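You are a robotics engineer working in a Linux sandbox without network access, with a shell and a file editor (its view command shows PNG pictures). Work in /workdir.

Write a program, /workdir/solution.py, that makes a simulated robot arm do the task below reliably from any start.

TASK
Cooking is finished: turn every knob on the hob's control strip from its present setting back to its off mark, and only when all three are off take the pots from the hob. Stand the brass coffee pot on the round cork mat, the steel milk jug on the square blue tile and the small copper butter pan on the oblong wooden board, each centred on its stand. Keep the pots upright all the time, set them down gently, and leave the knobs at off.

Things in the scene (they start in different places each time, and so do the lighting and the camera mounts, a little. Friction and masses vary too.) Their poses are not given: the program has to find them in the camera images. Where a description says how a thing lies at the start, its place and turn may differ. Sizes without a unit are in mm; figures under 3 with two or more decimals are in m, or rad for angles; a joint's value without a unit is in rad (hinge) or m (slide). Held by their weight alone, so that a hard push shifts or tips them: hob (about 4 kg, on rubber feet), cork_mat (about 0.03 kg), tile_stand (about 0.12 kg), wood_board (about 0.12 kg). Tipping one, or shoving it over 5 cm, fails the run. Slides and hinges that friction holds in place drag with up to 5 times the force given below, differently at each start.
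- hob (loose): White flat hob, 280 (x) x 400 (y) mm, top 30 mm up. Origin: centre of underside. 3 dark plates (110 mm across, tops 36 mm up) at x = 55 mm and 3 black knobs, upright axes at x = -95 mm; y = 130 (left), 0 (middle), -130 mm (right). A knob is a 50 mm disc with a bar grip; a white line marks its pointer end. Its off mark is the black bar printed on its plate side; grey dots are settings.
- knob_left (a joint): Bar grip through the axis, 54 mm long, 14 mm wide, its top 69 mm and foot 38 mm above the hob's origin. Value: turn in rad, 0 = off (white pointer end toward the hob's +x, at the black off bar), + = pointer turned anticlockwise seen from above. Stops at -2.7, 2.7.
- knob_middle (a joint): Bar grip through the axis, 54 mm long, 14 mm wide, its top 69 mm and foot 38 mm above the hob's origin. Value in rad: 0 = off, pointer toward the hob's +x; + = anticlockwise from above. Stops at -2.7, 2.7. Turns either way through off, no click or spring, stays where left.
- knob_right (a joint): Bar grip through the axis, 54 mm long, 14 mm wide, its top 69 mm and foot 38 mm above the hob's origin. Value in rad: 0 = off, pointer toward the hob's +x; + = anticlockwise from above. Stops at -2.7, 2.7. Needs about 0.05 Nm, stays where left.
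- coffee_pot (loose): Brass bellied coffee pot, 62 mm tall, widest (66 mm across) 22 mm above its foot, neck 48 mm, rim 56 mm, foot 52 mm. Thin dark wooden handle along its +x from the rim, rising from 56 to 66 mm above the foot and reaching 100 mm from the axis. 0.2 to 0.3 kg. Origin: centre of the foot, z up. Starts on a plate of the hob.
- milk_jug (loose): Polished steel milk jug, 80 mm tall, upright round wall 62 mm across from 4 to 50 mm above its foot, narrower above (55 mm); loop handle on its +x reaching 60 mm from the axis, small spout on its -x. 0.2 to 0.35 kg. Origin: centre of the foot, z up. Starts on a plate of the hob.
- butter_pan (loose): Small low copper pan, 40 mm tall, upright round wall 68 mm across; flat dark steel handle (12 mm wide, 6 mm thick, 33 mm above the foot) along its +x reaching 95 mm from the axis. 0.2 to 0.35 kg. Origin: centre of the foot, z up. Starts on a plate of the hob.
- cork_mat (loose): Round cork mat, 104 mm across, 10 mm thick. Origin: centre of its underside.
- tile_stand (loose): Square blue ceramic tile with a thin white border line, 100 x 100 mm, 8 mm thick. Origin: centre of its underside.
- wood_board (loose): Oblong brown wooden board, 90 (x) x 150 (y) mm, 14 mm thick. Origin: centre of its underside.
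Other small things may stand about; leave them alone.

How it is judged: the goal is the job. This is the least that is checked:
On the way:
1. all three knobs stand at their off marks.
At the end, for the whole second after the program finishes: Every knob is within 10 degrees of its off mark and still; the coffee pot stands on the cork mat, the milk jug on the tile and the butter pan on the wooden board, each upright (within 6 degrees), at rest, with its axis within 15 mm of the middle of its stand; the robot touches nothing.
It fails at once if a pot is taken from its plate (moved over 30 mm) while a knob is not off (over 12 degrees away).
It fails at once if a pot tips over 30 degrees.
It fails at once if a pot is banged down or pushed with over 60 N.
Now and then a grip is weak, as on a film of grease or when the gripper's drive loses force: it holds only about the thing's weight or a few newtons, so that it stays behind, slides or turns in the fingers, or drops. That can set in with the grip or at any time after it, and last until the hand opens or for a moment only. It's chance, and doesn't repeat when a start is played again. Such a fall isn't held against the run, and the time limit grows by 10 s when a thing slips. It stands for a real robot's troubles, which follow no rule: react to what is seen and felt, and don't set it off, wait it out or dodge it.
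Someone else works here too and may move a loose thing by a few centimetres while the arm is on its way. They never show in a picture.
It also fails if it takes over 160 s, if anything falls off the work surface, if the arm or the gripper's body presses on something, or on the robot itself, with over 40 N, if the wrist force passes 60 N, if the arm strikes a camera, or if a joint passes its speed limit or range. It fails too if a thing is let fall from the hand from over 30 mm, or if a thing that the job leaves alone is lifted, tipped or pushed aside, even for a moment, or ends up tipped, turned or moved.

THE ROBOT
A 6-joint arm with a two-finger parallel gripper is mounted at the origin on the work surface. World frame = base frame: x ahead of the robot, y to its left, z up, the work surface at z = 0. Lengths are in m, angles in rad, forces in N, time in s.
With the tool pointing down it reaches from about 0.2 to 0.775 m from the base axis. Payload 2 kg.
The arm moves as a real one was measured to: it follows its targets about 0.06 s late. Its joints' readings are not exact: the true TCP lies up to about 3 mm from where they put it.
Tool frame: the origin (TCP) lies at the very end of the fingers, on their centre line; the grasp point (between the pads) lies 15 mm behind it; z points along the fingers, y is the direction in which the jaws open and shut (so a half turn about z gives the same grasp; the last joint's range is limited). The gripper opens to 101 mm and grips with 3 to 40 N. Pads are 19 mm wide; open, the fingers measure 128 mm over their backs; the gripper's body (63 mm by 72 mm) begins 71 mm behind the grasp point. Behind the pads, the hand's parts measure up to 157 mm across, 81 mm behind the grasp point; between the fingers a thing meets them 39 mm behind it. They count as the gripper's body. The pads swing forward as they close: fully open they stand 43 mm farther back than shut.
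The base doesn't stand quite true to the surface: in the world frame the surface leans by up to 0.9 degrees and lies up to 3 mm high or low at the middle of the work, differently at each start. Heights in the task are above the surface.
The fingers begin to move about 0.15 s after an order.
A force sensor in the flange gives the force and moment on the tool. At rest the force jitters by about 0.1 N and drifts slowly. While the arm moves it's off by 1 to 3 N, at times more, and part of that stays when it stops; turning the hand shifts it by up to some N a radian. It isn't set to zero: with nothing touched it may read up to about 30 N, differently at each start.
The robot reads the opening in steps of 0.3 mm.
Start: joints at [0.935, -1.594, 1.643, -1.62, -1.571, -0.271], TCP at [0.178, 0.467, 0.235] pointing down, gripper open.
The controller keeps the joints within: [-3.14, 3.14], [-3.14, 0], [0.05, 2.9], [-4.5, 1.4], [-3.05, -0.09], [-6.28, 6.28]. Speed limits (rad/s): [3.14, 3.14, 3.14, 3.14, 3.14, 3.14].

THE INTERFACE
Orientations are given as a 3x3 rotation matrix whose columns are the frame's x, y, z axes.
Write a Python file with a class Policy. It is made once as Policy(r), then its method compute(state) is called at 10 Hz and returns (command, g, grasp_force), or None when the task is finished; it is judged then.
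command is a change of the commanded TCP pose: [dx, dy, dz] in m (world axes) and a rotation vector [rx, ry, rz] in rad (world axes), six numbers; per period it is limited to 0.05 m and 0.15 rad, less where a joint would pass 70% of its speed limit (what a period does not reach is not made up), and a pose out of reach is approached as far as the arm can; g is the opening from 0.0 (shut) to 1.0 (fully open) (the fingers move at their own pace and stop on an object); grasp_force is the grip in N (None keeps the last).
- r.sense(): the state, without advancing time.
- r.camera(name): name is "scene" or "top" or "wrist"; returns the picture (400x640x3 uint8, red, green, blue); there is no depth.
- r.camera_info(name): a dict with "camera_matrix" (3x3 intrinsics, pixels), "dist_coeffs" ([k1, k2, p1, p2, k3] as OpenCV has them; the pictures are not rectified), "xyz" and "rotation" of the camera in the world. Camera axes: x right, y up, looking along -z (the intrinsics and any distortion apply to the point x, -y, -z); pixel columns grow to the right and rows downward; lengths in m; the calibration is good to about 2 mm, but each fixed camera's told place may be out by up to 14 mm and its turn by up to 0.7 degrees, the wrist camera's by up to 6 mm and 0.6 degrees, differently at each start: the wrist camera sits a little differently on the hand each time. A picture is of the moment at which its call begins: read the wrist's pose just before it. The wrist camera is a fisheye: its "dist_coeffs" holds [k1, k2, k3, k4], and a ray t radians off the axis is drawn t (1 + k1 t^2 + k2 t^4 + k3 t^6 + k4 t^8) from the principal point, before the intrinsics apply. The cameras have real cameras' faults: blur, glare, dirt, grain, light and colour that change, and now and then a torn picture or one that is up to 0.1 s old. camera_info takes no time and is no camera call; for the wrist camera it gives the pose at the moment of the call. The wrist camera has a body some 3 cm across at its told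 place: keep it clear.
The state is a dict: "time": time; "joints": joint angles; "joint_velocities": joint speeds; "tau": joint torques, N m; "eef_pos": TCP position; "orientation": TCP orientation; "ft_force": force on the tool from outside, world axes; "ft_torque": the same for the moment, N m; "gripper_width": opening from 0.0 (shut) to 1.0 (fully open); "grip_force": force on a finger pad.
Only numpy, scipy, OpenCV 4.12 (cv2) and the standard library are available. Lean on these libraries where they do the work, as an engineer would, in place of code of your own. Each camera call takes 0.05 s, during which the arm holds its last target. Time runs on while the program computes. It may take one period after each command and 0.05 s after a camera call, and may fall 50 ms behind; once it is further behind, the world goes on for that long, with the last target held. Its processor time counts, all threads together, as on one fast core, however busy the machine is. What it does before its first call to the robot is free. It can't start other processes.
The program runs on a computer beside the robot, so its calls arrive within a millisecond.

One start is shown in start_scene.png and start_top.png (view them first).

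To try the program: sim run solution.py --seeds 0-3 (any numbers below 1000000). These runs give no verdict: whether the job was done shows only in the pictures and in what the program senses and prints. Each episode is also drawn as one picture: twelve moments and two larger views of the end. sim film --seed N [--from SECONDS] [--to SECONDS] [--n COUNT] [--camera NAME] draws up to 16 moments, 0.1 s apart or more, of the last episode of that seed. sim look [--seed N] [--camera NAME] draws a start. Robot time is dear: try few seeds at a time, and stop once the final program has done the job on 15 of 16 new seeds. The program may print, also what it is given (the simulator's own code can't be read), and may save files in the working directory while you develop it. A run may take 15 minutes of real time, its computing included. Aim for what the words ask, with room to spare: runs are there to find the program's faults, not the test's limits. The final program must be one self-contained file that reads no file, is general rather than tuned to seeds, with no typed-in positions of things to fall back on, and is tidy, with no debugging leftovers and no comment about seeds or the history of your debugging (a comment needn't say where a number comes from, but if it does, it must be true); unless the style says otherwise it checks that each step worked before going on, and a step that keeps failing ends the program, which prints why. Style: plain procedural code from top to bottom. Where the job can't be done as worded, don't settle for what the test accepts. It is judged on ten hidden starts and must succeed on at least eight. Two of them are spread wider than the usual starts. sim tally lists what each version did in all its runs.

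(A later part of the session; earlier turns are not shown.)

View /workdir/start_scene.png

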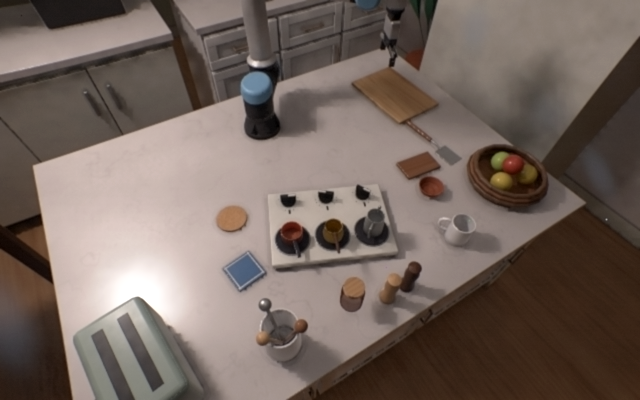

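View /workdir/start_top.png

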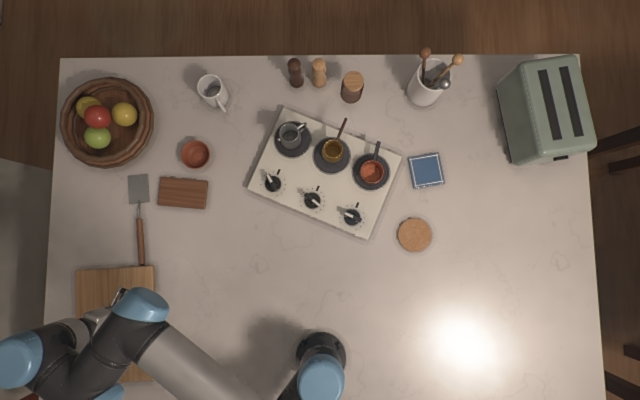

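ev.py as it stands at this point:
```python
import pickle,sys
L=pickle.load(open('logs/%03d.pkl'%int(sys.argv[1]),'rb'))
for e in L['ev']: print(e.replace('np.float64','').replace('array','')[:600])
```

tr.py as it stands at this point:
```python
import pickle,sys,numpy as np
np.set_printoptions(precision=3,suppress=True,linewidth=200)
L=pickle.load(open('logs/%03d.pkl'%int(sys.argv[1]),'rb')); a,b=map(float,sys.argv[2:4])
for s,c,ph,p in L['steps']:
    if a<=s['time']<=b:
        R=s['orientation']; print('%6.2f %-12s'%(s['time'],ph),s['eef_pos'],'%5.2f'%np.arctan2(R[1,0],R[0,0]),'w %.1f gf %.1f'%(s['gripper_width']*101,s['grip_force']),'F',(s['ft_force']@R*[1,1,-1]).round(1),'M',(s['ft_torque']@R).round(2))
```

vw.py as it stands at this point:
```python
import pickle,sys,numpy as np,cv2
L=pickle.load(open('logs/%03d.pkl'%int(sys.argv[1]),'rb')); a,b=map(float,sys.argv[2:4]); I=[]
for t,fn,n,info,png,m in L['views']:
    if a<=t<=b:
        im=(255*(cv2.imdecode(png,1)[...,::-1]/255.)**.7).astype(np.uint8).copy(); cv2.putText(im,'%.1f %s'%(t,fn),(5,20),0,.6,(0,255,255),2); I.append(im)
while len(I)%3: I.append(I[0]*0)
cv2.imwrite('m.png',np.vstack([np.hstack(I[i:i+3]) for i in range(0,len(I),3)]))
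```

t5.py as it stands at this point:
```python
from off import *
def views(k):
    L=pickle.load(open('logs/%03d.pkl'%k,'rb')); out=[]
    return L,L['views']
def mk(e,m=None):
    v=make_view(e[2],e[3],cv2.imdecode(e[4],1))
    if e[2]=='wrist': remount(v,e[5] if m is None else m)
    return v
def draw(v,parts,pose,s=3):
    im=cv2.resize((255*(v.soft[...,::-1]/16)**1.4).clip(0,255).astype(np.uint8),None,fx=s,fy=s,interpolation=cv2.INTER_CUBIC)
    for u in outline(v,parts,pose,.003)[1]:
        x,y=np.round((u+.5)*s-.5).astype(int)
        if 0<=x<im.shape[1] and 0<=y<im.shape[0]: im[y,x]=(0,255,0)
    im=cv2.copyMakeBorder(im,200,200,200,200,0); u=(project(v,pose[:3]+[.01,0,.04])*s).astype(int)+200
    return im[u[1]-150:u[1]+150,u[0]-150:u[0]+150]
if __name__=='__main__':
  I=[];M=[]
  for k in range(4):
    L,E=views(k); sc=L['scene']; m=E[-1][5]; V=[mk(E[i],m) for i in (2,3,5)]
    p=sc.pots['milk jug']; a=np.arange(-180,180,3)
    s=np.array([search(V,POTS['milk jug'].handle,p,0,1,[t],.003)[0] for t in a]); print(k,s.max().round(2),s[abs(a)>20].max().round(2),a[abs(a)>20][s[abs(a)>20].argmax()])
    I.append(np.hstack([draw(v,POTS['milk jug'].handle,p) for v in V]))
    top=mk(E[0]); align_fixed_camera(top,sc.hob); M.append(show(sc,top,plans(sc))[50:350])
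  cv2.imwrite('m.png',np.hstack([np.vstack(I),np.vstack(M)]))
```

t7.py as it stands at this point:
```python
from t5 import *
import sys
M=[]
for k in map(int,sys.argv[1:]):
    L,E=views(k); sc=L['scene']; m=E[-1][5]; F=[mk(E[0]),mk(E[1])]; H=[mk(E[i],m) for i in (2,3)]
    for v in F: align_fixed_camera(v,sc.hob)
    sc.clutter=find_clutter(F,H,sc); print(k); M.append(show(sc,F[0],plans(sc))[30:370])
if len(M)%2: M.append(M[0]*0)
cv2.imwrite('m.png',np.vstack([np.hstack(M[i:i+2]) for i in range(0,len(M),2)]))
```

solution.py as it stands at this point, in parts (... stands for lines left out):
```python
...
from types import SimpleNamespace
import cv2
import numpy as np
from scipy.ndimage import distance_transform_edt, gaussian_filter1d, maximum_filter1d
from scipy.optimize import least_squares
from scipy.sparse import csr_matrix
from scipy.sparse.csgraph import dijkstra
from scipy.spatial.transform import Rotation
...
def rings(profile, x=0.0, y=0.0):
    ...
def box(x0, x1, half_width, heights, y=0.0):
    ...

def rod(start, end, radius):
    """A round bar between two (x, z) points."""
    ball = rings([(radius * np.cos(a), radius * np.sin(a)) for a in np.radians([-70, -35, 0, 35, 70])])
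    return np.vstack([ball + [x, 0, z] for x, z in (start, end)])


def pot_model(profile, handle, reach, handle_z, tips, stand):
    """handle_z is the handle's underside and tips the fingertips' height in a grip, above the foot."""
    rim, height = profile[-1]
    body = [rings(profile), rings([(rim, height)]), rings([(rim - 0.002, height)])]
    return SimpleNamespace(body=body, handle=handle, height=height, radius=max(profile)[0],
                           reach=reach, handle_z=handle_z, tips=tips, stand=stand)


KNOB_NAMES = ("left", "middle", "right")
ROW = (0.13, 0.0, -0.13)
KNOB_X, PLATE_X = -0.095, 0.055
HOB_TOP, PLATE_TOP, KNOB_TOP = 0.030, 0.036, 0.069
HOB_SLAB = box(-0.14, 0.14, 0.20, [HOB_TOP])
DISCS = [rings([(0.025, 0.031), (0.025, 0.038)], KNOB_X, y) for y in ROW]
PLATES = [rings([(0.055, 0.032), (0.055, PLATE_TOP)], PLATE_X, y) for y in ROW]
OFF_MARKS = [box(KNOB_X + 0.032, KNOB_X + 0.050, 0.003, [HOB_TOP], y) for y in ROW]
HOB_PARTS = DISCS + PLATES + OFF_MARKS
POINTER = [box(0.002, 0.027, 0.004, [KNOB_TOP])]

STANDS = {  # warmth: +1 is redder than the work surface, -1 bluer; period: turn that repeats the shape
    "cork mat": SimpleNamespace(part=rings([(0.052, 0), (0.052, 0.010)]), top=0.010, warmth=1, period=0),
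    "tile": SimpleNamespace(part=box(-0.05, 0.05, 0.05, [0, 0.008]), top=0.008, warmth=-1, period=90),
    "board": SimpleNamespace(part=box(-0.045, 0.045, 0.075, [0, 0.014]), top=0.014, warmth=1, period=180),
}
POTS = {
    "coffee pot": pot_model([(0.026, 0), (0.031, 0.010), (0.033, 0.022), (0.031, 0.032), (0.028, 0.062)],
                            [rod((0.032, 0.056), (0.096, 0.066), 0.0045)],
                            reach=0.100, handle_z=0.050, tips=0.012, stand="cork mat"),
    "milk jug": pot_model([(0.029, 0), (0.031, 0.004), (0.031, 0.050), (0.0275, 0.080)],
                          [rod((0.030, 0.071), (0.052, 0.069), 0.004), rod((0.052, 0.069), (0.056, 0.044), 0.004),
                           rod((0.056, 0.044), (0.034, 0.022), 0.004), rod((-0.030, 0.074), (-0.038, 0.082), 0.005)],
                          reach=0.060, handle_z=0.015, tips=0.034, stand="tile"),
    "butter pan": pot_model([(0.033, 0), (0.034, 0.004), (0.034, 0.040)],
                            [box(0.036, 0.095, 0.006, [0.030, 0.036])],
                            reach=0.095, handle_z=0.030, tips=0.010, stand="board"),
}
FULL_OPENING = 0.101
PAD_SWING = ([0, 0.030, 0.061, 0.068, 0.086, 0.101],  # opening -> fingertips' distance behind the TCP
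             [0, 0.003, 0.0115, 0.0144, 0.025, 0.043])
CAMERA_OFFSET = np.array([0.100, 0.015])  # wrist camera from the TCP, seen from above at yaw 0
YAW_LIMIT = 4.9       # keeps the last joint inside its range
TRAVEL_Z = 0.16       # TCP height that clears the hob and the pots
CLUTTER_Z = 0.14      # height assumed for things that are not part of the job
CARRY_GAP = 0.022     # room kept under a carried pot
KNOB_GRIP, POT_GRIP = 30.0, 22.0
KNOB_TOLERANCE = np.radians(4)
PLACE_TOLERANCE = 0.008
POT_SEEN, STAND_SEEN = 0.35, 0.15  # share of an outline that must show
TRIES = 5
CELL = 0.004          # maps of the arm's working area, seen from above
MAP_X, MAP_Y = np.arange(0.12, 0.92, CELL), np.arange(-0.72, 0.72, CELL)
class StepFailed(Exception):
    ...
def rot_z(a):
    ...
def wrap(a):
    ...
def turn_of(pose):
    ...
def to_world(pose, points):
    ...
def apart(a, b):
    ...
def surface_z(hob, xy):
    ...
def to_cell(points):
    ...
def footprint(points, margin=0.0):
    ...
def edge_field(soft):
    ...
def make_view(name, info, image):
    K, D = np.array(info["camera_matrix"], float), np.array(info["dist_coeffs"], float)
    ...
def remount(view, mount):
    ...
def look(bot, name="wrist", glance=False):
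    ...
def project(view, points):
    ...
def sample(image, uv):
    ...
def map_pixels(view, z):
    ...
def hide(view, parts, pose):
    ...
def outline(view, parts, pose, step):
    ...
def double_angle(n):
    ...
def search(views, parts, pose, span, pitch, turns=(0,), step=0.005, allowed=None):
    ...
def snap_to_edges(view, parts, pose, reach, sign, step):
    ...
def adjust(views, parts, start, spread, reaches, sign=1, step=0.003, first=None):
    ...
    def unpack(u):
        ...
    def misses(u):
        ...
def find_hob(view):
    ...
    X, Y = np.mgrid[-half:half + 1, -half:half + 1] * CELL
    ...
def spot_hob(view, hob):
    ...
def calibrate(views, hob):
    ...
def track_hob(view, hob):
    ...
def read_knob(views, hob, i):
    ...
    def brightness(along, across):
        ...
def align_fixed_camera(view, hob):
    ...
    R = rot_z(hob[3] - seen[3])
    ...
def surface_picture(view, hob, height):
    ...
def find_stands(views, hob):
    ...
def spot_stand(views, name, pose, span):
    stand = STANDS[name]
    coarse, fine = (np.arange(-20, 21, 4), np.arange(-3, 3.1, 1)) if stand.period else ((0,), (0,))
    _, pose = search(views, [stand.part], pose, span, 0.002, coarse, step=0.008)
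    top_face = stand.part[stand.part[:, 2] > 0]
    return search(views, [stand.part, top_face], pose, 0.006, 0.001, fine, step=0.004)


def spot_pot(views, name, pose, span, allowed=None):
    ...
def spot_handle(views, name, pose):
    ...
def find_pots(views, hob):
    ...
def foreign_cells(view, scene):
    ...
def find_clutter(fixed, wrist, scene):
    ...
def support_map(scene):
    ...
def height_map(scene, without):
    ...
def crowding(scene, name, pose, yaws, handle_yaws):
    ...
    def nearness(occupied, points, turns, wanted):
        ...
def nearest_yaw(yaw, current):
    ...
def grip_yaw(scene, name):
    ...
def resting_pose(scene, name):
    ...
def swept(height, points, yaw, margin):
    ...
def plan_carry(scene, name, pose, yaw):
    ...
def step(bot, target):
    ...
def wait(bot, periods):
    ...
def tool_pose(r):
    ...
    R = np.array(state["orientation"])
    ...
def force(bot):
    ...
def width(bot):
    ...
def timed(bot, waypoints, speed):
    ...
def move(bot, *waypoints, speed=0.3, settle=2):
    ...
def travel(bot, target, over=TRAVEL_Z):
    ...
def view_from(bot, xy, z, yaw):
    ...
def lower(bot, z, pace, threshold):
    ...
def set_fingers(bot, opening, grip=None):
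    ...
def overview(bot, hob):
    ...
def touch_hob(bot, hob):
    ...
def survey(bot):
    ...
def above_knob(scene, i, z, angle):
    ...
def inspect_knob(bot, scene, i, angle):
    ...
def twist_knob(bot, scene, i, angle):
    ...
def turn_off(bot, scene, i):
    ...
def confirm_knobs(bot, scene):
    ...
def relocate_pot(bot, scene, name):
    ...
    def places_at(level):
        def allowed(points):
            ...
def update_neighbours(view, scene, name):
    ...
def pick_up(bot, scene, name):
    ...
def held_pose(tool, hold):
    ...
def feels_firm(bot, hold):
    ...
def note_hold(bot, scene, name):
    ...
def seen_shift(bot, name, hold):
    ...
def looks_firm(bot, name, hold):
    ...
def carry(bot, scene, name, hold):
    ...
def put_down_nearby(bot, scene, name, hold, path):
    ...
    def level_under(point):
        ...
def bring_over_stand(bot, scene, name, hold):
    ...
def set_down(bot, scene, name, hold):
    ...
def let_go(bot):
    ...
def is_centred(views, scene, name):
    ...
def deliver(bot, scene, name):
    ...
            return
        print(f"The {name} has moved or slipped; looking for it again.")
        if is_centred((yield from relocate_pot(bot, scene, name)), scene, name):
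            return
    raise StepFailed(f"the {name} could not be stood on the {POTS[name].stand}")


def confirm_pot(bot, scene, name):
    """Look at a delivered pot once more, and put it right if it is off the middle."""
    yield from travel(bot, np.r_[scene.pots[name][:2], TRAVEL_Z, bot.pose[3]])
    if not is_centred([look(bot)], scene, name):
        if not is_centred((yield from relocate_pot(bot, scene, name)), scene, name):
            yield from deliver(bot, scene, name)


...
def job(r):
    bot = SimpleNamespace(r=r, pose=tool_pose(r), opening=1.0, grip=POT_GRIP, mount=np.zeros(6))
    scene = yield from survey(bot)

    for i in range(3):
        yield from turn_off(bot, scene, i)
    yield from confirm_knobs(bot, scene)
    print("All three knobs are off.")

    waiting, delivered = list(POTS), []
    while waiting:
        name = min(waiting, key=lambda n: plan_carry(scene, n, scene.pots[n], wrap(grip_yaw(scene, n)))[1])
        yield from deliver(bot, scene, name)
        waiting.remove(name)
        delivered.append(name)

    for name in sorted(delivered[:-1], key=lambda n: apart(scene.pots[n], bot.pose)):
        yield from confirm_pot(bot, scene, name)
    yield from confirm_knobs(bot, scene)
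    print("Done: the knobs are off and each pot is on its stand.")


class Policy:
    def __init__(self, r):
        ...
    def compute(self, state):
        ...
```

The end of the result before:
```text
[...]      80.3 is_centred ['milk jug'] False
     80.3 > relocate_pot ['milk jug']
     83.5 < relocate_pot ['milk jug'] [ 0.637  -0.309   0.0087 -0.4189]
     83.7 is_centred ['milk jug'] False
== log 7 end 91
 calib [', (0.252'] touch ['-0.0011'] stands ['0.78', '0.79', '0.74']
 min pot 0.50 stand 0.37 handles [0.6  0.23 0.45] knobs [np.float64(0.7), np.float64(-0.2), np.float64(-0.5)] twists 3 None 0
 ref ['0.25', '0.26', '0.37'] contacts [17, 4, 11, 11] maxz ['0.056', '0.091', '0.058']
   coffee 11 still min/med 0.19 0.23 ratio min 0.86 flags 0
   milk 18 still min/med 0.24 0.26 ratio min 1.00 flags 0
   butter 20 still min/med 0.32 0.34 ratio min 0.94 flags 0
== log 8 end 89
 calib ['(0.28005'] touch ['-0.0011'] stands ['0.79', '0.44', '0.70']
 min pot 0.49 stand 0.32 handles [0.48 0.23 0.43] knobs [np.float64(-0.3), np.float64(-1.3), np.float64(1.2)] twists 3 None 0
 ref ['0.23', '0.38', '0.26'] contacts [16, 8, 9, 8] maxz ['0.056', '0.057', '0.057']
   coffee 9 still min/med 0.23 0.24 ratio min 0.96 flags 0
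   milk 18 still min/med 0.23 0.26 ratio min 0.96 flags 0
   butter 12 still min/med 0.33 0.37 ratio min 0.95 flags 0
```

```bash
cd /workdir; python3 ev.py 4 | grep -E "tile|plan_carry" | cut -c1-170 | head -60; python3 ev.py 4 | grep "butter" | grep plan; python3 ev.py 6 | grep -E "'tile'" | cut -c1-170;  python3 tr.py 5 47.5 51; python3 ev.py 5 | awk '$1>46 && $1<51' | cut -c1-150; python3 vw.py 4 55 62; cp m.png m1.png; python3 vw.py 5 48 54; python3 - <<'E'
import cv2,numpy as np
a=cv2.imread('m1.png');b=cv2.imread('m.png'); cv2.imwrite('m.png',np.vstack([a,b]))
E
```

View /workdir/m.png

```text
  17.7 find_stands [] {'cork mat': (0.6426311135292053, ([ 0.444 , -0.328 ,  0.0017,  0.    ])), 'tile': (0.6190242171287537, ([ 0.58  , -0.416 ,  0.0007,  0.1047])), 'bo
  17.7 spot_stand ['tile', 0.01] (0.7150724371436766, ([ 0.584 , -0.415 ,  0.0007,  0.0873]))
  18.3 survey [ 0.5733 -0.0606 -0.0007 -0.385  -0.0043  0.0096] [ 0.0008 -0.0018 -0.0004  0.003  -0.004   0.0009] [(2.2641622811300675), (-1.332175313592014), (1.96305019
  43.7 plan_carry ['coffee pot', (-2.932153143350474)] (([ 0.441 , -0.328 ,  0.0337, -0.8378]), (0.0917043967341343), (1.4))
  43.8 plan_carry ['milk jug', (2.879793265790644)] (([ 0.584 , -0.415 ,  0.0307,  2.8798]), (0.05831947054908079), (0.29))
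  44.0 plan_carry ['butter pan', (3.089232776029963)] (([0.517 , 0.4   , 0.0338, 4.4855]), (0.12979860605383944), (0.82))
  50.0 plan_carry ['milk jug', (-3.4033920413889422)] (([ 0.584 , -0.415 ,  0.0307, -3.4034]), (0.05831947054908079), (0.29))
  53.1 spot_stand ['tile', 0.06] (0.3593700699104234, ([ 0.592 , -0.414 ,  0.0007,  0.0873]))
  57.5 spot_stand ['tile', 0.04] (0.4503005537915194, ([ 0.583 , -0.415 ,  0.0007,  0.0873]))
  61.0 spot_stand ['tile', 0.04] (0.4675339939991675, ([ 0.582 , -0.416 ,  0.0007,  0.0873]))
  65.2 plan_carry ['milk jug', (-3.4033920413889422)] (([ 0.582 , -0.416 ,  0.0307, -3.4034]), (0.030712836886562796), (0.0))
  66.8 spot_stand ['tile', 0.06] (0.3680354893047407, ([ 0.593 , -0.414 ,  0.0007,  0.0873]))
  66.9 plan_carry ['milk jug', (-3.4033920413889422)] (([ 0.593 , -0.414 ,  0.0306, -3.4034]), (0.030712836886562796), (0.01))
  68.2 spot_stand ['tile', 0.06] (0.3643288929948071, ([ 0.593 , -0.414 ,  0.0007,  0.0873]))
  72.2 spot_stand ['tile', 0.04] (0.46042867266899784, ([ 0.583 , -0.416 ,  0.0007,  0.0873]))
  75.5 spot_stand ['tile', 0.04] (0.46601788081385415, ([ 0.582 , -0.416 ,  0.0007,  0.0873]))
  79.7 plan_carry ['milk jug', (-3.4033920413889422)] (([ 0.582 , -0.416 ,  0.0307, -3.4034]), (0.030712836886562796), (0.0))
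  81.3 spot_stand ['tile', 0.06] (0.3642738164660479, ([ 0.593 , -0.414 ,  0.0007,  0.0873]))
  81.5 plan_carry ['milk jug', (-3.4033920413889422)] (([ 0.593 , -0.414 ,  0.0306, -3.4034]), (0.030712836886562796), (0.01))
  82.8 spot_stand ['tile', 0.06] (0.36472356105856024, ([ 0.593 , -0.414 ,  0.0007,  0.0873]))
  86.9 spot_stand ['tile', 0.04] (0.4563559510772677, ([ 0.583 , -0.416 ,  0.0007,  0.0873]))
  90.2 spot_stand ['tile', 0.04] (0.46733639384949394, ([ 0.582 , -0.416 ,  0.0007,  0.0873]))
  94.3 plan_carry ['milk jug', (-3.4033920413889422)] (([ 0.582 , -0.416 ,  0.0307, -3.4034]), (0.030712836886562796), (0.0))
  95.9 spot_stand ['tile', 0.06] (0.3695057944742407, ([ 0.593 , -0.414 ,  0.0007,  0.0873]))
  96.0 plan_carry ['milk jug', (-3.4033920413889422)] (([ 0.593 , -0.414 ,  0.0306, -3.4034]), (0.030712836886562796), (0.01))
  97.3 spot_stand ['tile', 0.06] (0.3678242619354692, ([ 0.593 , -0.414 ,  0.0007,  0.0873]))
 100.9 spot_stand ['tile', 0.04] (0.45170310529204355, ([ 0.583 , -0.416 ,  0.0007,  0.0873]))
 104.3 spot_stand ['tile', 0.04] (0.4638977370612257, ([ 0.582 , -0.416 ,  0.0007,  0.0873]))
 108.4 plan_carry ['milk jug', (-3.4033920413889422)] (([ 0.582 , -0.416 ,  0.0307, -3.4034]), (0.030712836886562796), (0.01))
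 110.0 spot_stand ['tile', 0.06] (0.3630066018471438, ([ 0.593 , -0.415 ,  0.0007,  0.0873]))
 110.1 plan_carry ['milk jug', (-3.4033920413889422)] (([ 0.593 , -0.415 ,  0.0306, -3.4034]), (0.030712830701089447), (0.0))
 111.4 spot_stand ['tile', 0.06] (0.38075797402541034, ([ 0.593 , -0.415 ,  0.0007,  0.0873]))
 115.6 spot_stand ['tile', 0.04] (0.4197943777953244, ([ 0.59  , -0.415 ,  0.0007,  0.0873]))
 115.7 plan_carry ['coffee pot', (-2.932153143350474)] (([ 0.441 , -0.328 ,  0.0337, -2.9322]), (0.058988827199345374), (0.41))
 115.8 plan_carry ['butter pan', (3.089232776029963)] (([0.517 , 0.4   , 0.0338, 4.4855]), (0.12979860605383944), (0.82))
 121.0 plan_carry ['coffee pot', (-2.932153143350474)] (([ 0.441 , -0.328 ,  0.0337, -2.9322]), (0.058990657573747475), (0.43))
 129.1 plan_carry ['butter pan', (3.089232776029963)] (([0.517 , 0.4   , 0.0338, 4.4855]), (0.12979860605383944), (0.82))
 134.3 plan_carry ['butter pan', (-3.1939525311496233)] (([ 0.517 ,  0.4   ,  0.0338, -1.7977]), (0.12979788274753484), (0.82))
 148.9 spot_stand ['tile', 0.04] (0.3291713553635947, ([ 0.584 , -0.416 ,  0.0007,  0.0873]))
 151.9 spot_stand ['tile', 0.04] (0.41307235065694403, ([ 0.584 , -0.417 ,  0.0007,  0.0873]))
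 157.1 plan_carry ['milk jug', (-3.4033920413889422)] (([ 0.584 , -0.417 ,  0.0307, -3.4034]), (0.03069804322163096), (0.0))
 158.6 spot_stand ['tile', 0.06] (0.39741894275490053, ([ 0.593 , -0.415 ,  0.0007,  0.0873]))
 163.0 spot_stand ['tile', 0.04] (0.43241319257892635, ([ 0.59  , -0.415 ,  0.0007,  0.0873]))
  44.0 plan_carry ['butter pan', (3.089232776029963)] (([0.517 , 0.4   , 0.0338, 4.4855]), (0.12979860605383944), (0.82))
 115.8 plan_carry ['butter pan', (3.089232776029963)] (([0.517 , 0.4   , 0.0338, 4.4855]), (0.12979860605383944), (0.82))
 129.1 plan_carry ['butter pan', (3.089232776029963)] (([0.517 , 0.4   , 0.0338, 4.4855]), (0.12979860605383944), (0.82))
 134.3 plan_carry ['butter pan', (-3.1939525311496233)] (([ 0.517 ,  0.4   ,  0.0338, -1.7977]), (0.12979788274753484), (0.82))
  18.0 find_stands [] {'cork mat': (0.7144325375556946, ([ 0.596,  0.304, -0.002,  0.   ])), 'tile': (0.5983348488807678, ([ 0.628 , -0.308 ,  0.0006,  1.3614])), 'board'
  18.0 spot_stand ['tile', 0.01] (0.6993827733662308, ([ 0.632 , -0.308 ,  0.0006,  1.3963]))
  18.6 survey [ 0.5632 -0.0162 -0.0011 -0.1779 -0.0039 -0.0085] [-0.0021  0.     -0.0012  0.0069 -0.0041  0.0039] [(2.0705741982734907), (-2.1248397455084125), (1.1640057
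  76.3 spot_stand ['tile', 0.06] (0.4021512648188959, ([ 0.639 , -0.309 ,  0.0006,  1.3963]))
  80.3 spot_stand ['tile', 0.04] (0.5813880918484824, ([ 0.629 , -0.307 ,  0.0006,  1.3963]))
  83.7 spot_stand ['tile', 0.04] (0.4491492463317365, ([ 0.629 , -0.308 ,  0.0006,  1.3963]))
  89.4 spot_stand ['tile', 0.06] (0.40227174923004433, ([ 0.631 , -0.308 ,  0.0006,  1.3963]))
  93.4 spot_stand ['tile', 0.04] (0.5577075299776931, ([ 0.629 , -0.307 ,  0.0006,  1.3963]))
 111.0 spot_stand ['tile', 0.04] (0.4112735790448452, ([ 0.63  , -0.309 ,  0.0006,  1.3963]))
 47.52 lower        [0.649 0.007 0.067] -2.51 w 101.1 gf 0.0 F [-2.7 -6.7 -0.9] M [ 0.03 -0.01 -0.03]
 47.62 lower        [0.649 0.007 0.062] -2.51 w 101.1 gf 0.0 F [-2.8 -6.7 -0. ] M [ 0.02 -0.01 -0.04]
 47.72 set_fingers  [0.649 0.007 0.058] -2.51 w 101.1 gf 0.0 F [-1.9 -7.4 -0.8] M [ 0.02 -0.   -0.07]
 47.82 set_fingers  [0.649 0.007 0.056] -2.51 w 101.1 gf 0.0 F [-1.9 -7.8 -0.7] M [ 0.02 -0.01 -0.03]
 47.92 set_fingers  [0.649 0.007 0.056] -2.51 w 98.4 gf 0.0 F [-2.  -7.8 -0.4] M [ 0.03 -0.   -0.05]
 48.02 set_fingers  [0.649 0.007 0.056] -2.51 w 90.3 gf 0.0 F [-2.2 -7.7 -0.8] M [ 0.04 -0.   -0.04]
 48.12 set_fingers  [0.649 0.007 0.056] -2.51 w 78.7 gf 0.0 F [-2.3 -7.7 -0.7] M [ 0.03 -0.   -0.05]
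 48.22 set_fingers  [0.649 0.007 0.056] -2.51 w 70.1 gf 0.0 F [-2.2 -7.7 -0.5] M [ 0.03 -0.01 -0.04]
 48.32 set_fingers  [0.649 0.007 0.056] -2.51 w 70.1 gf 0.0 F [-2.3 -7.7 -0.5] M [ 0.04  0.01 -0.05]
 48.42 set_fingers  [0.649 0.007 0.056] -2.51 w 70.1 gf 0.0 F [-2.3 -7.6 -0.4] M [ 0.03 -0.01 -0.04]
 48.52 set_fingers  [0.649 0.007 0.056] -2.51 w 65.0 gf 0.0 F [-2.4 -7.7 -0.7] M [ 0.04 -0.01 -0.03]
 48.62 set_fingers  [0.649 0.007 0.057] -2.51 w 61.2 gf 23.6 F [-1.  -6.6  3.8] M [-0.38  0.4  -0.07]
 48.72 carry        [0.649 0.007 0.057] -2.51 w 61.2 gf 23.5 F [-1.8 -7.3  2.1] M [-0.15  0.14 -0.05]
 49.11 put_down_nearby [0.649 0.007 0.058] -2.51 w 61.7 gf 7.7 F [-2.3 -8.4 -1.1] M [ 0.18  0.   -0.04]
 49.21 lower        [0.649 0.007 0.059] -2.51 w 61.7 gf 7.2 F [-2.5 -7.6 -1.3] M [ 0.07 -0.04 -0.04]
 49.31 lower        [0.649 0.007 0.058] -2.51 w 61.7 gf 8.0 F [-2.3 -7.1  0.2] M [-0.01 -0.02 -0.02]
 49.41 set_fingers  [0.649 0.007 0.057] -2.51 w 61.7 gf 8.4 F [-2.1 -7.4 -0.3] M [ 0.04 -0.02 -0.06]
 49.51 set_fingers  [0.649 0.007 0.056] -2.51 w 61.7 gf 8.6 F [-2.  -7.5 -0.1] M [ 0.04  0.   -0.02]
 49.61 set_fingers  [0.649 0.007 0.056] -2.51 w 66.8 gf 0.0 F [-1.8 -7.1 -0.5] M [ 0.02  0.01 -0.03]
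 49.71 set_fingers  [0.649 0.007 0.056] -2.51 w 79.5 gf 0.0 F [-1.8 -7.4 -0.6] M [ 0.02  0.01 -0.05]
 49.81 set_fingers  [0.649 0.007 0.056] -2.51 w 83.8 gf 0.0 F [-2.  -7.4 -1.1] M [ 0.03 -0.02 -0.03]
 49.91 deliver      [0.649 0.007 0.056] -2.51 w 83.8 gf 0.0 F [-2.  -7.3 -1.3] M [ 0.02 -0.   -0.06]
 50.01 deliver      [0.649 0.007 0.059] -2.51 w 83.8 gf 0.0 F [-2.7 -6.7 -1.4] M [ 0.04  0.   -0.04]
 50.11 deliver      [0.649 0.007 0.068] -2.51 w 83.8 gf 0.0 F [-2.  -6.  -1.4] M [ 0.03 -0.01 -0.02]
 50.21 deliver      [0.649 0.007 0.082] -2.51 w 83.8 gf 0.0 F [-1.7 -7.2 -1. ] M [ 0.04 -0.   -0.02]
 50.31 deliver      [0.649 0.007 0.099] -2.51 w 83.8 gf 0.0 F [-2.3 -6.9 -0.8] M [ 0.03 -0.01 -0.04]
 50.41 deliver      [0.649 0.007 0.116] -2.51 w 83.8 gf 0.0 F [-2.4 -6.1 -0.9] M [ 0.02 -0.01 -0.03]
 50.51 deliver      [0.65  0.007 0.13 ] -2.51 w 83.8 gf 0.0 F [-2.2 -6.4 -0. ] M [ 0.03 -0.   -0.04]
 50.61 deliver      [0.65  0.007 0.138] -2.51 w 83.8 gf 0.0 F [-1.6 -7.2 -0.8] M [ 0.04 -0.01 -0.05]
 50.71 deliver      [0.65  0.007 0.14 ] -2.51 w 83.8 gf 0.0 F [-1.4 -6.8 -0.8] M [ 0.03  0.   -0.03]
 50.81 relocate_pot [0.649 0.007 0.14 ] -2.51 w 83.8 gf 0.0 F [-1.9 -6.6 -1.3] M [ 0.01 -0.01 -0.04]
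 50.91 relocate_pot [0.649 0.007 0.144] -2.51 w 83.8 gf 0.0 F [-2.  -7.9 -1.4] M [ 0.03 -0.01 -0.03]
  46.7 spot_pot ['milk jug', 0.05] (0.5340911995430798, ([0.6493, 0.0072, 0.0342, 0.6283]))
  47.7 < lower [(0.05633198758508488), 0.005, 7.0] 0.0
  48.3 < set_fingers [0.07] 0.07007876984126983
  48.7 < set_fingers [0.0, 22.0] 0.06118415674603175
  48.7 < pick_up ['milk jug'] True
  48.9 note_hold ['milk jug'] namespace(tcp_above_foot=(0.022085714285714292), handle_turn=(3.141592653589793), width=0.06172322420634921, score=0.315
  48.9 > carry ['milk jug']
  49.0 plan_carry ['milk jug', (-2.5132741228718345)] (([ 0.527 ,  0.354 ,  0.0312, -1.8151]), (0.09078985102967548), (1.26))
  49.1 > put_down_nearby ['milk jug']
  49.4 < lower [(0.05637957371997913), 0.0015, 3.5] 0.0
  49.4 < carry ['milk jug'] False
  49.9 < set_fingers [0.0837232242063492] 0.08382499007936509
  50.8 > relocate_pot ['milk jug']
```

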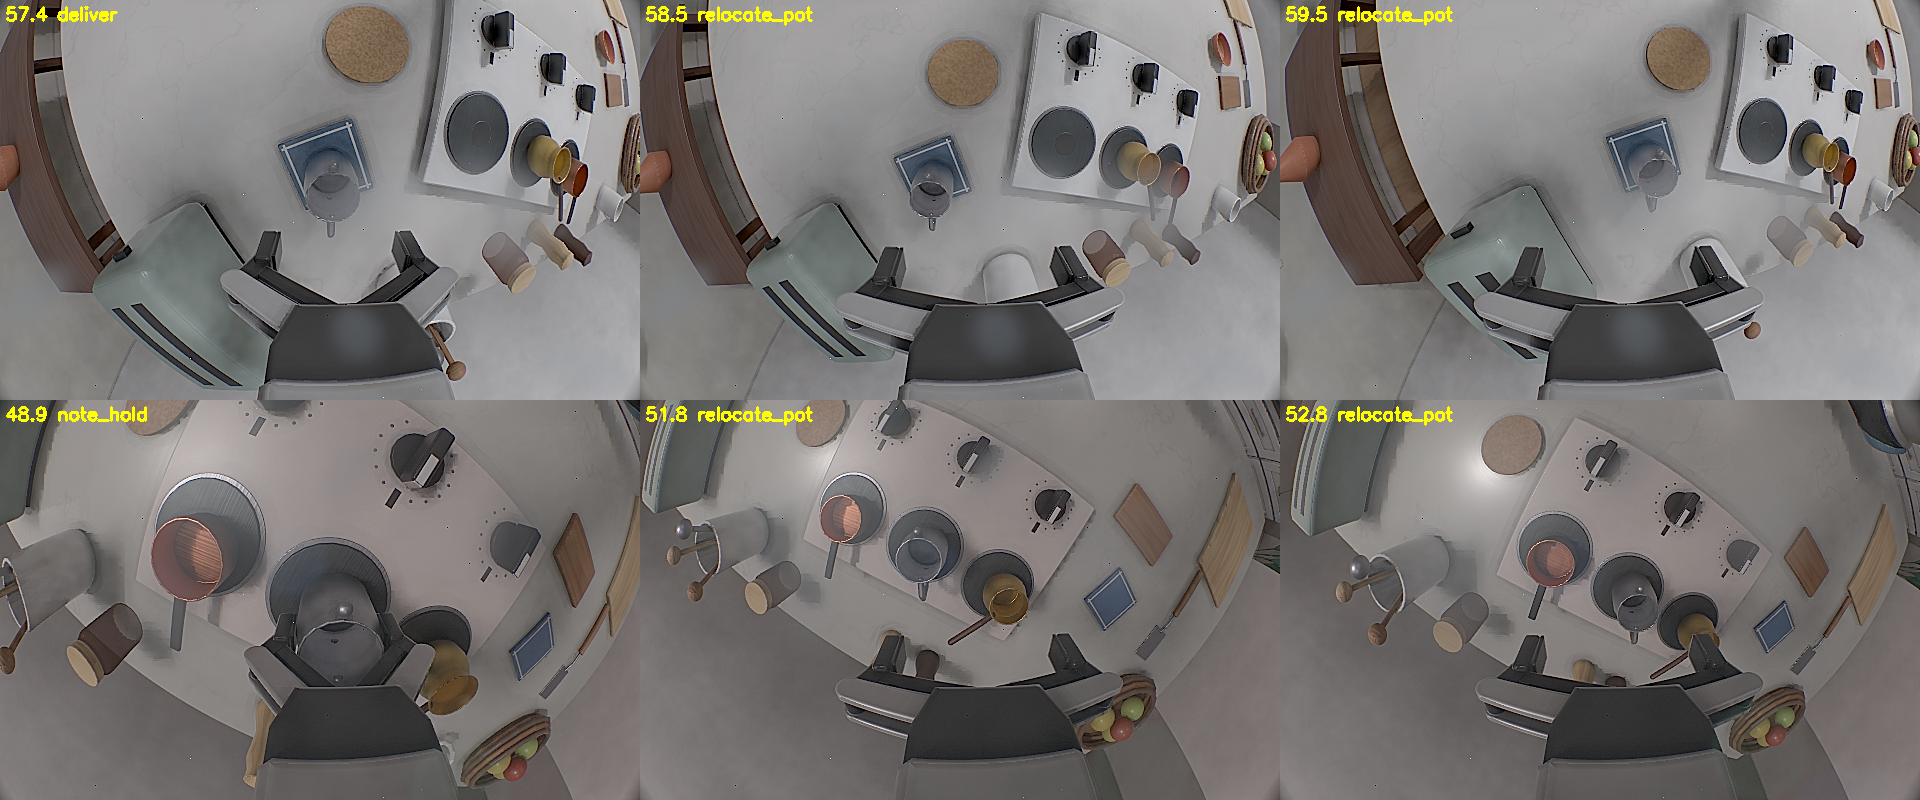

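```bash
cd /workdir; export OMP_NUM_THREADS=1 OPENBLAS_NUM_THREADS=1; cat > t8.py <<'E'
from t5 import *
for k in (1,2,3,4,6,7):
    L,E=views(k); sc=L['scene']; m=E[-1][5]; p=sc.stands['tile']; v=min([mk(E[i],m) for i in (2,3)],key=lambda v:apart(v.t,p))
    a=np.arange(-.058,.0581,.0005); b=np.arange(-.03,.03,.002); o=[]
    for ax in (0,1):
        P=np.stack(np.broadcast_arrays(a[:,None],b[None],.008),-1)
        if ax: P=P[...,[1,0,2]]
        g=sample(v.soft,project(v,to_world(p,P)))[...,0].mean(1); i=np.flatnonzero((a>-.046)&(a<-.035)); j=np.flatnonzero((a<.046)&(a>.035))
        o+=[a[i[g[i].argmax()]],a[j[g[j].argmax()]]]
    print(k,np.array(o)*1e3)
L,E=views(4); e=[e for e in E if e[1]=='bring_over_stand'][0]; v=mk(e); p=L['scene'].stands['tile']
a=np.arange(-.07,.07,.0002); P=np.stack(np.broadcast_arrays(a[:,None],a[None],.008),-1); im=(sample(v.soft,project(v,to_world(p,P)))*18).clip(0,255).astype(np.uint8)[...,::-1].copy()
for r in (250,200): cv2.rectangle(im,(350-r,350-r),(350+r,350+r),(0,255,0))
cv2.imwrite('m.png',im)
E
python3 t8.py
```

View /workdir/m.png

```text
1 [-42.   42.  -41.5  41.5]
2 [-43.   41.  -37.5  45.5]
3 [-42.  42. -42.  42.]
4 [-42.   42.5 -41.5  42. ]
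6 [-41.5  42.  -40.5  43. ]
7 [-43.   41.  -42.5  41.5]
```

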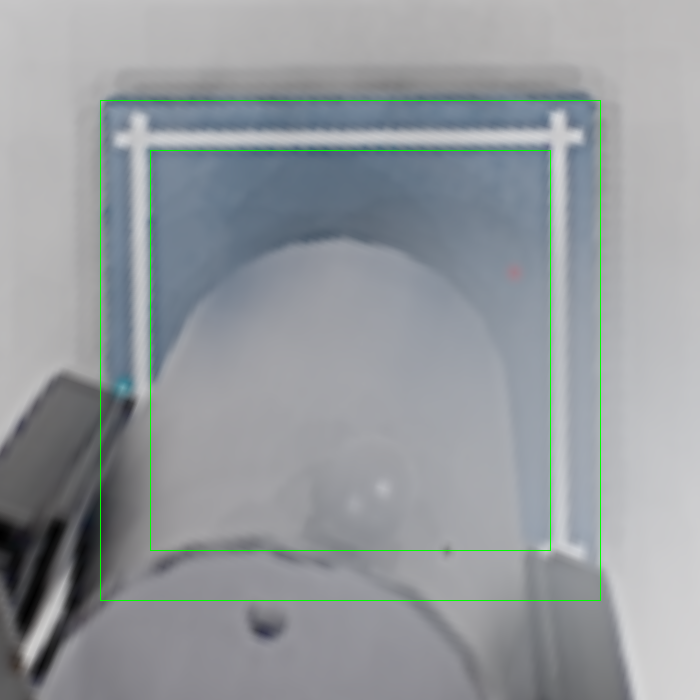

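```bash
cd /workdir; export OMP_NUM_THREADS=1 OPENBLAS_NUM_THREADS=1; python3 - <<'E'
s=open('solution.py').read()
def rep(a,b):
    global s
    assert a in s,a
    s=s.replace(a,b)
a=s.index('STANDS = {'); b=s.index('POTS = {')
s=s[:a]+'''STANDS = {
    "cork mat": stand_model(rings([(0.052, 0), (0.052, 0.010)]), [], warmth=1, period=0),
    "tile": stand_model(box(-0.05, 0.05, 0.05, [0, 0.008]), [box(-r, r, r, [0.008]) for r in (0.0402, 0.0438)],
                        warmth=-1, period=90),
    "board": stand_model(box(-0.045, 0.045, 0.075, [0, 0.014]), [], warmth=1, period=180),
}
'''+s[b:]
rep('''def pot_model(''','''def stand_model(solid, printed, warmth, period):
    """warmth is +1 if it is redder than the work surface, -1 if bluer; a turn of period degrees repeats it."""
    top = solid[:, 2].max()
    return SimpleNamespace(part=solid, edges=[solid, solid[solid[:, 2] == top]] + printed,
                           top=top, warmth=warmth, period=period)


def pot_model(''')
rep('''    top_face = stand.part[stand.part[:, 2] > 0]
    return search(views, [stand.part, top_face], pose, 0.006, 0.001, fine, step=0.004)''','''    return search(views, stand.edges, pose, 0.012, 0.001, fine, step=0.007)''')
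open('solution.py','w').write(s)
E
cat > t9.py <<'E'
from t5 import *
import sys,re
for k in map(int,sys.argv[1:]):
    L,E=views(k); sc=L['scene']; m=E[-1][5]; H=[mk(E[i],m) for i in (2,3)]; out={}
    for n,p in sc.stands.items():
        s,sc.stands[n]=spot_stand([min(H,key=lambda v:apart(v.t,p))],n,p,.01); out[n]=['%.2f'%s]
    S=L['steps']; ts=np.array([s[0]['time'] for s in S])
    for e in E:
        if e[1] in('bring_over_stand','deliver','confirm_pot'):
            tool=S[min(len(S)-1,np.searchsorted(ts,e[0])-1)][3]
            pn=min(POTS,key=lambda n:apart(sc.stands[POTS[n].stand],tool)); pot=POTS[pn]; v=mk(e)
            if e[1]=='bring_over_stand': pp=tool+[0,0,-(pot.tips-np.interp(2*pot.radius,*PAD_SWING)),np.pi]
            else: pp=spot_pot([v],pn,resting_pose(sc,pn)+[0,0,0,tool[3]+np.pi],.04)[1]
            t=time.process_time(); s,q=spot_stand([hide(v,pot.body+pot.handle,pp)],pot.stand,sc.stands[pot.stand],.06)
            out[pot.stand].append('%s %.2f (%.0f,%.0f)'%(e[1][0],s,*((q-sc.stands[pot.stand])[:2]*1e3)))
    for n in out: print(k,n,' | '.join(out[n][:9]))
print(time.process_time()-t)
E
python3 t9.py 0 1 2 3 4 5 6 7 8; python3 t7.py 4 5 6 7
```

View /workdir/m.png

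```text
0 cork mat 0.76 | b 0.45 (-1,0) | d 0.58 (-2,0)
0 tile 0.74 | b 0.43 (0,0) | d 0.49 (0,-1)
0 board 0.84 | b 0.41 (-4,-1) | d 0.62 (-3,0)
1 cork mat 0.75 | b 0.36 (-1,0) | d 0.51 (-3,-2)
1 tile 0.74 | b 0.39 (-1,-1) | d 0.47 (-1,-2)
1 board 0.78 | b 0.33 (0,2) | d 0.50 (-4,0)
2 cork mat 0.77 | b 0.37 (0,0) | d 0.48 (-3,1)
2 tile 0.65 | b 0.37 (-2,1) | d 0.39 (-2,0)
2 board 0.81 | b 0.39 (0,1) | d 0.57 (0,0)
3 cork mat 0.80 | b 0.43 (-3,1) | d 0.55 (-4,1)
3 tile 0.77 | b 0.40 (-1,0) | d 0.43 (-2,-1)
3 board 0.86 | b 0.34 (-5,-2) | d 0.55 (-3,-1)
4 cork mat 0.55 | b 0.33 (0,0) | d 0.50 (-3,0) | c 0.54 (-1,-2)
4 tile 0.76 | b 0.41 (0,0) | d 0.48 (-1,0) | b 0.40 (0,0) | b 0.43 (0,0) | d 0.48 (-1,0) | b 0.39 (0,0) | b 0.43 (0,0) | d 0.47 (-1,0)
4 board 0.74 | b 0.34 (-1,-2) | d 0.57 (-1,0)
5 cork mat 0.70 | b 0.45 (-26,10) | b 0.36 (-26,10) | d 0.48 (-28,12) | c 0.49 (-26,9)
5 tile 0.72 | b 0.46 (-1,1) | d 0.53 (-1,0) | c 0.38 (-1,0)
5 board 0.69 | b 0.37 (-5,-1) | d 0.58 (-5,0)
6 cork mat 0.74 | b 0.43 (1,-18) | b 0.39 (1,-17) | d 0.54 (0,-19)
6 tile 0.71 | b 0.41 (-1,1) | d 0.52 (-1,1) | b 0.39 (-1,0) | d 0.50 (-1,1) | c 0.43 (-1,-1)
6 board 0.70 | b 0.37 (-5,-2) | d 0.56 (-7,-1) | c 0.53 (-7,-3)
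7 cork mat 0.73 | b 0.42 (-1,2) | d 0.56 (-1,1) | c 0.55 (-1,2)
7 tile 0.74 | b 0.46 (0,0) | d 0.53 (0,-1) | c 0.53 (-1,-1)
7 board 0.78 | b 0.38 (-7,2) | d 0.61 (-6,1)
8 cork mat 0.78 | b 0.33 (2,1) | d 0.45 (0,2) | c 0.48 (0,2)
8 tile 0.50 | b 0.38 (-3,0) | d 0.44 (-4,0)
8 board 0.73 | b 0.36 (0,1) | d 0.59 (-1,0) | c 0.58 (-2,1)
0.3418681719999981
4
milk jug 0.29 30 0.058 180
coffee pot 0.43 32 0.059 -180
butter pan 0.82 45 0.13 -180
5
milk jug 1.27 46 0.091 -180
coffee pot 1.18 49 0.089 -180
butter pan 0.77 51 0.058 -180
6
butter pan 1.41 72 0.058 -180
milk jug 1.44 93 0.057 -180
coffee pot 0.75 52 0.058 180
7
coffee pot 0.27 29 0.056 -180
milk jug 1.01 41 0.091 -180
butter pan 0.75 51 0.059 -180
```

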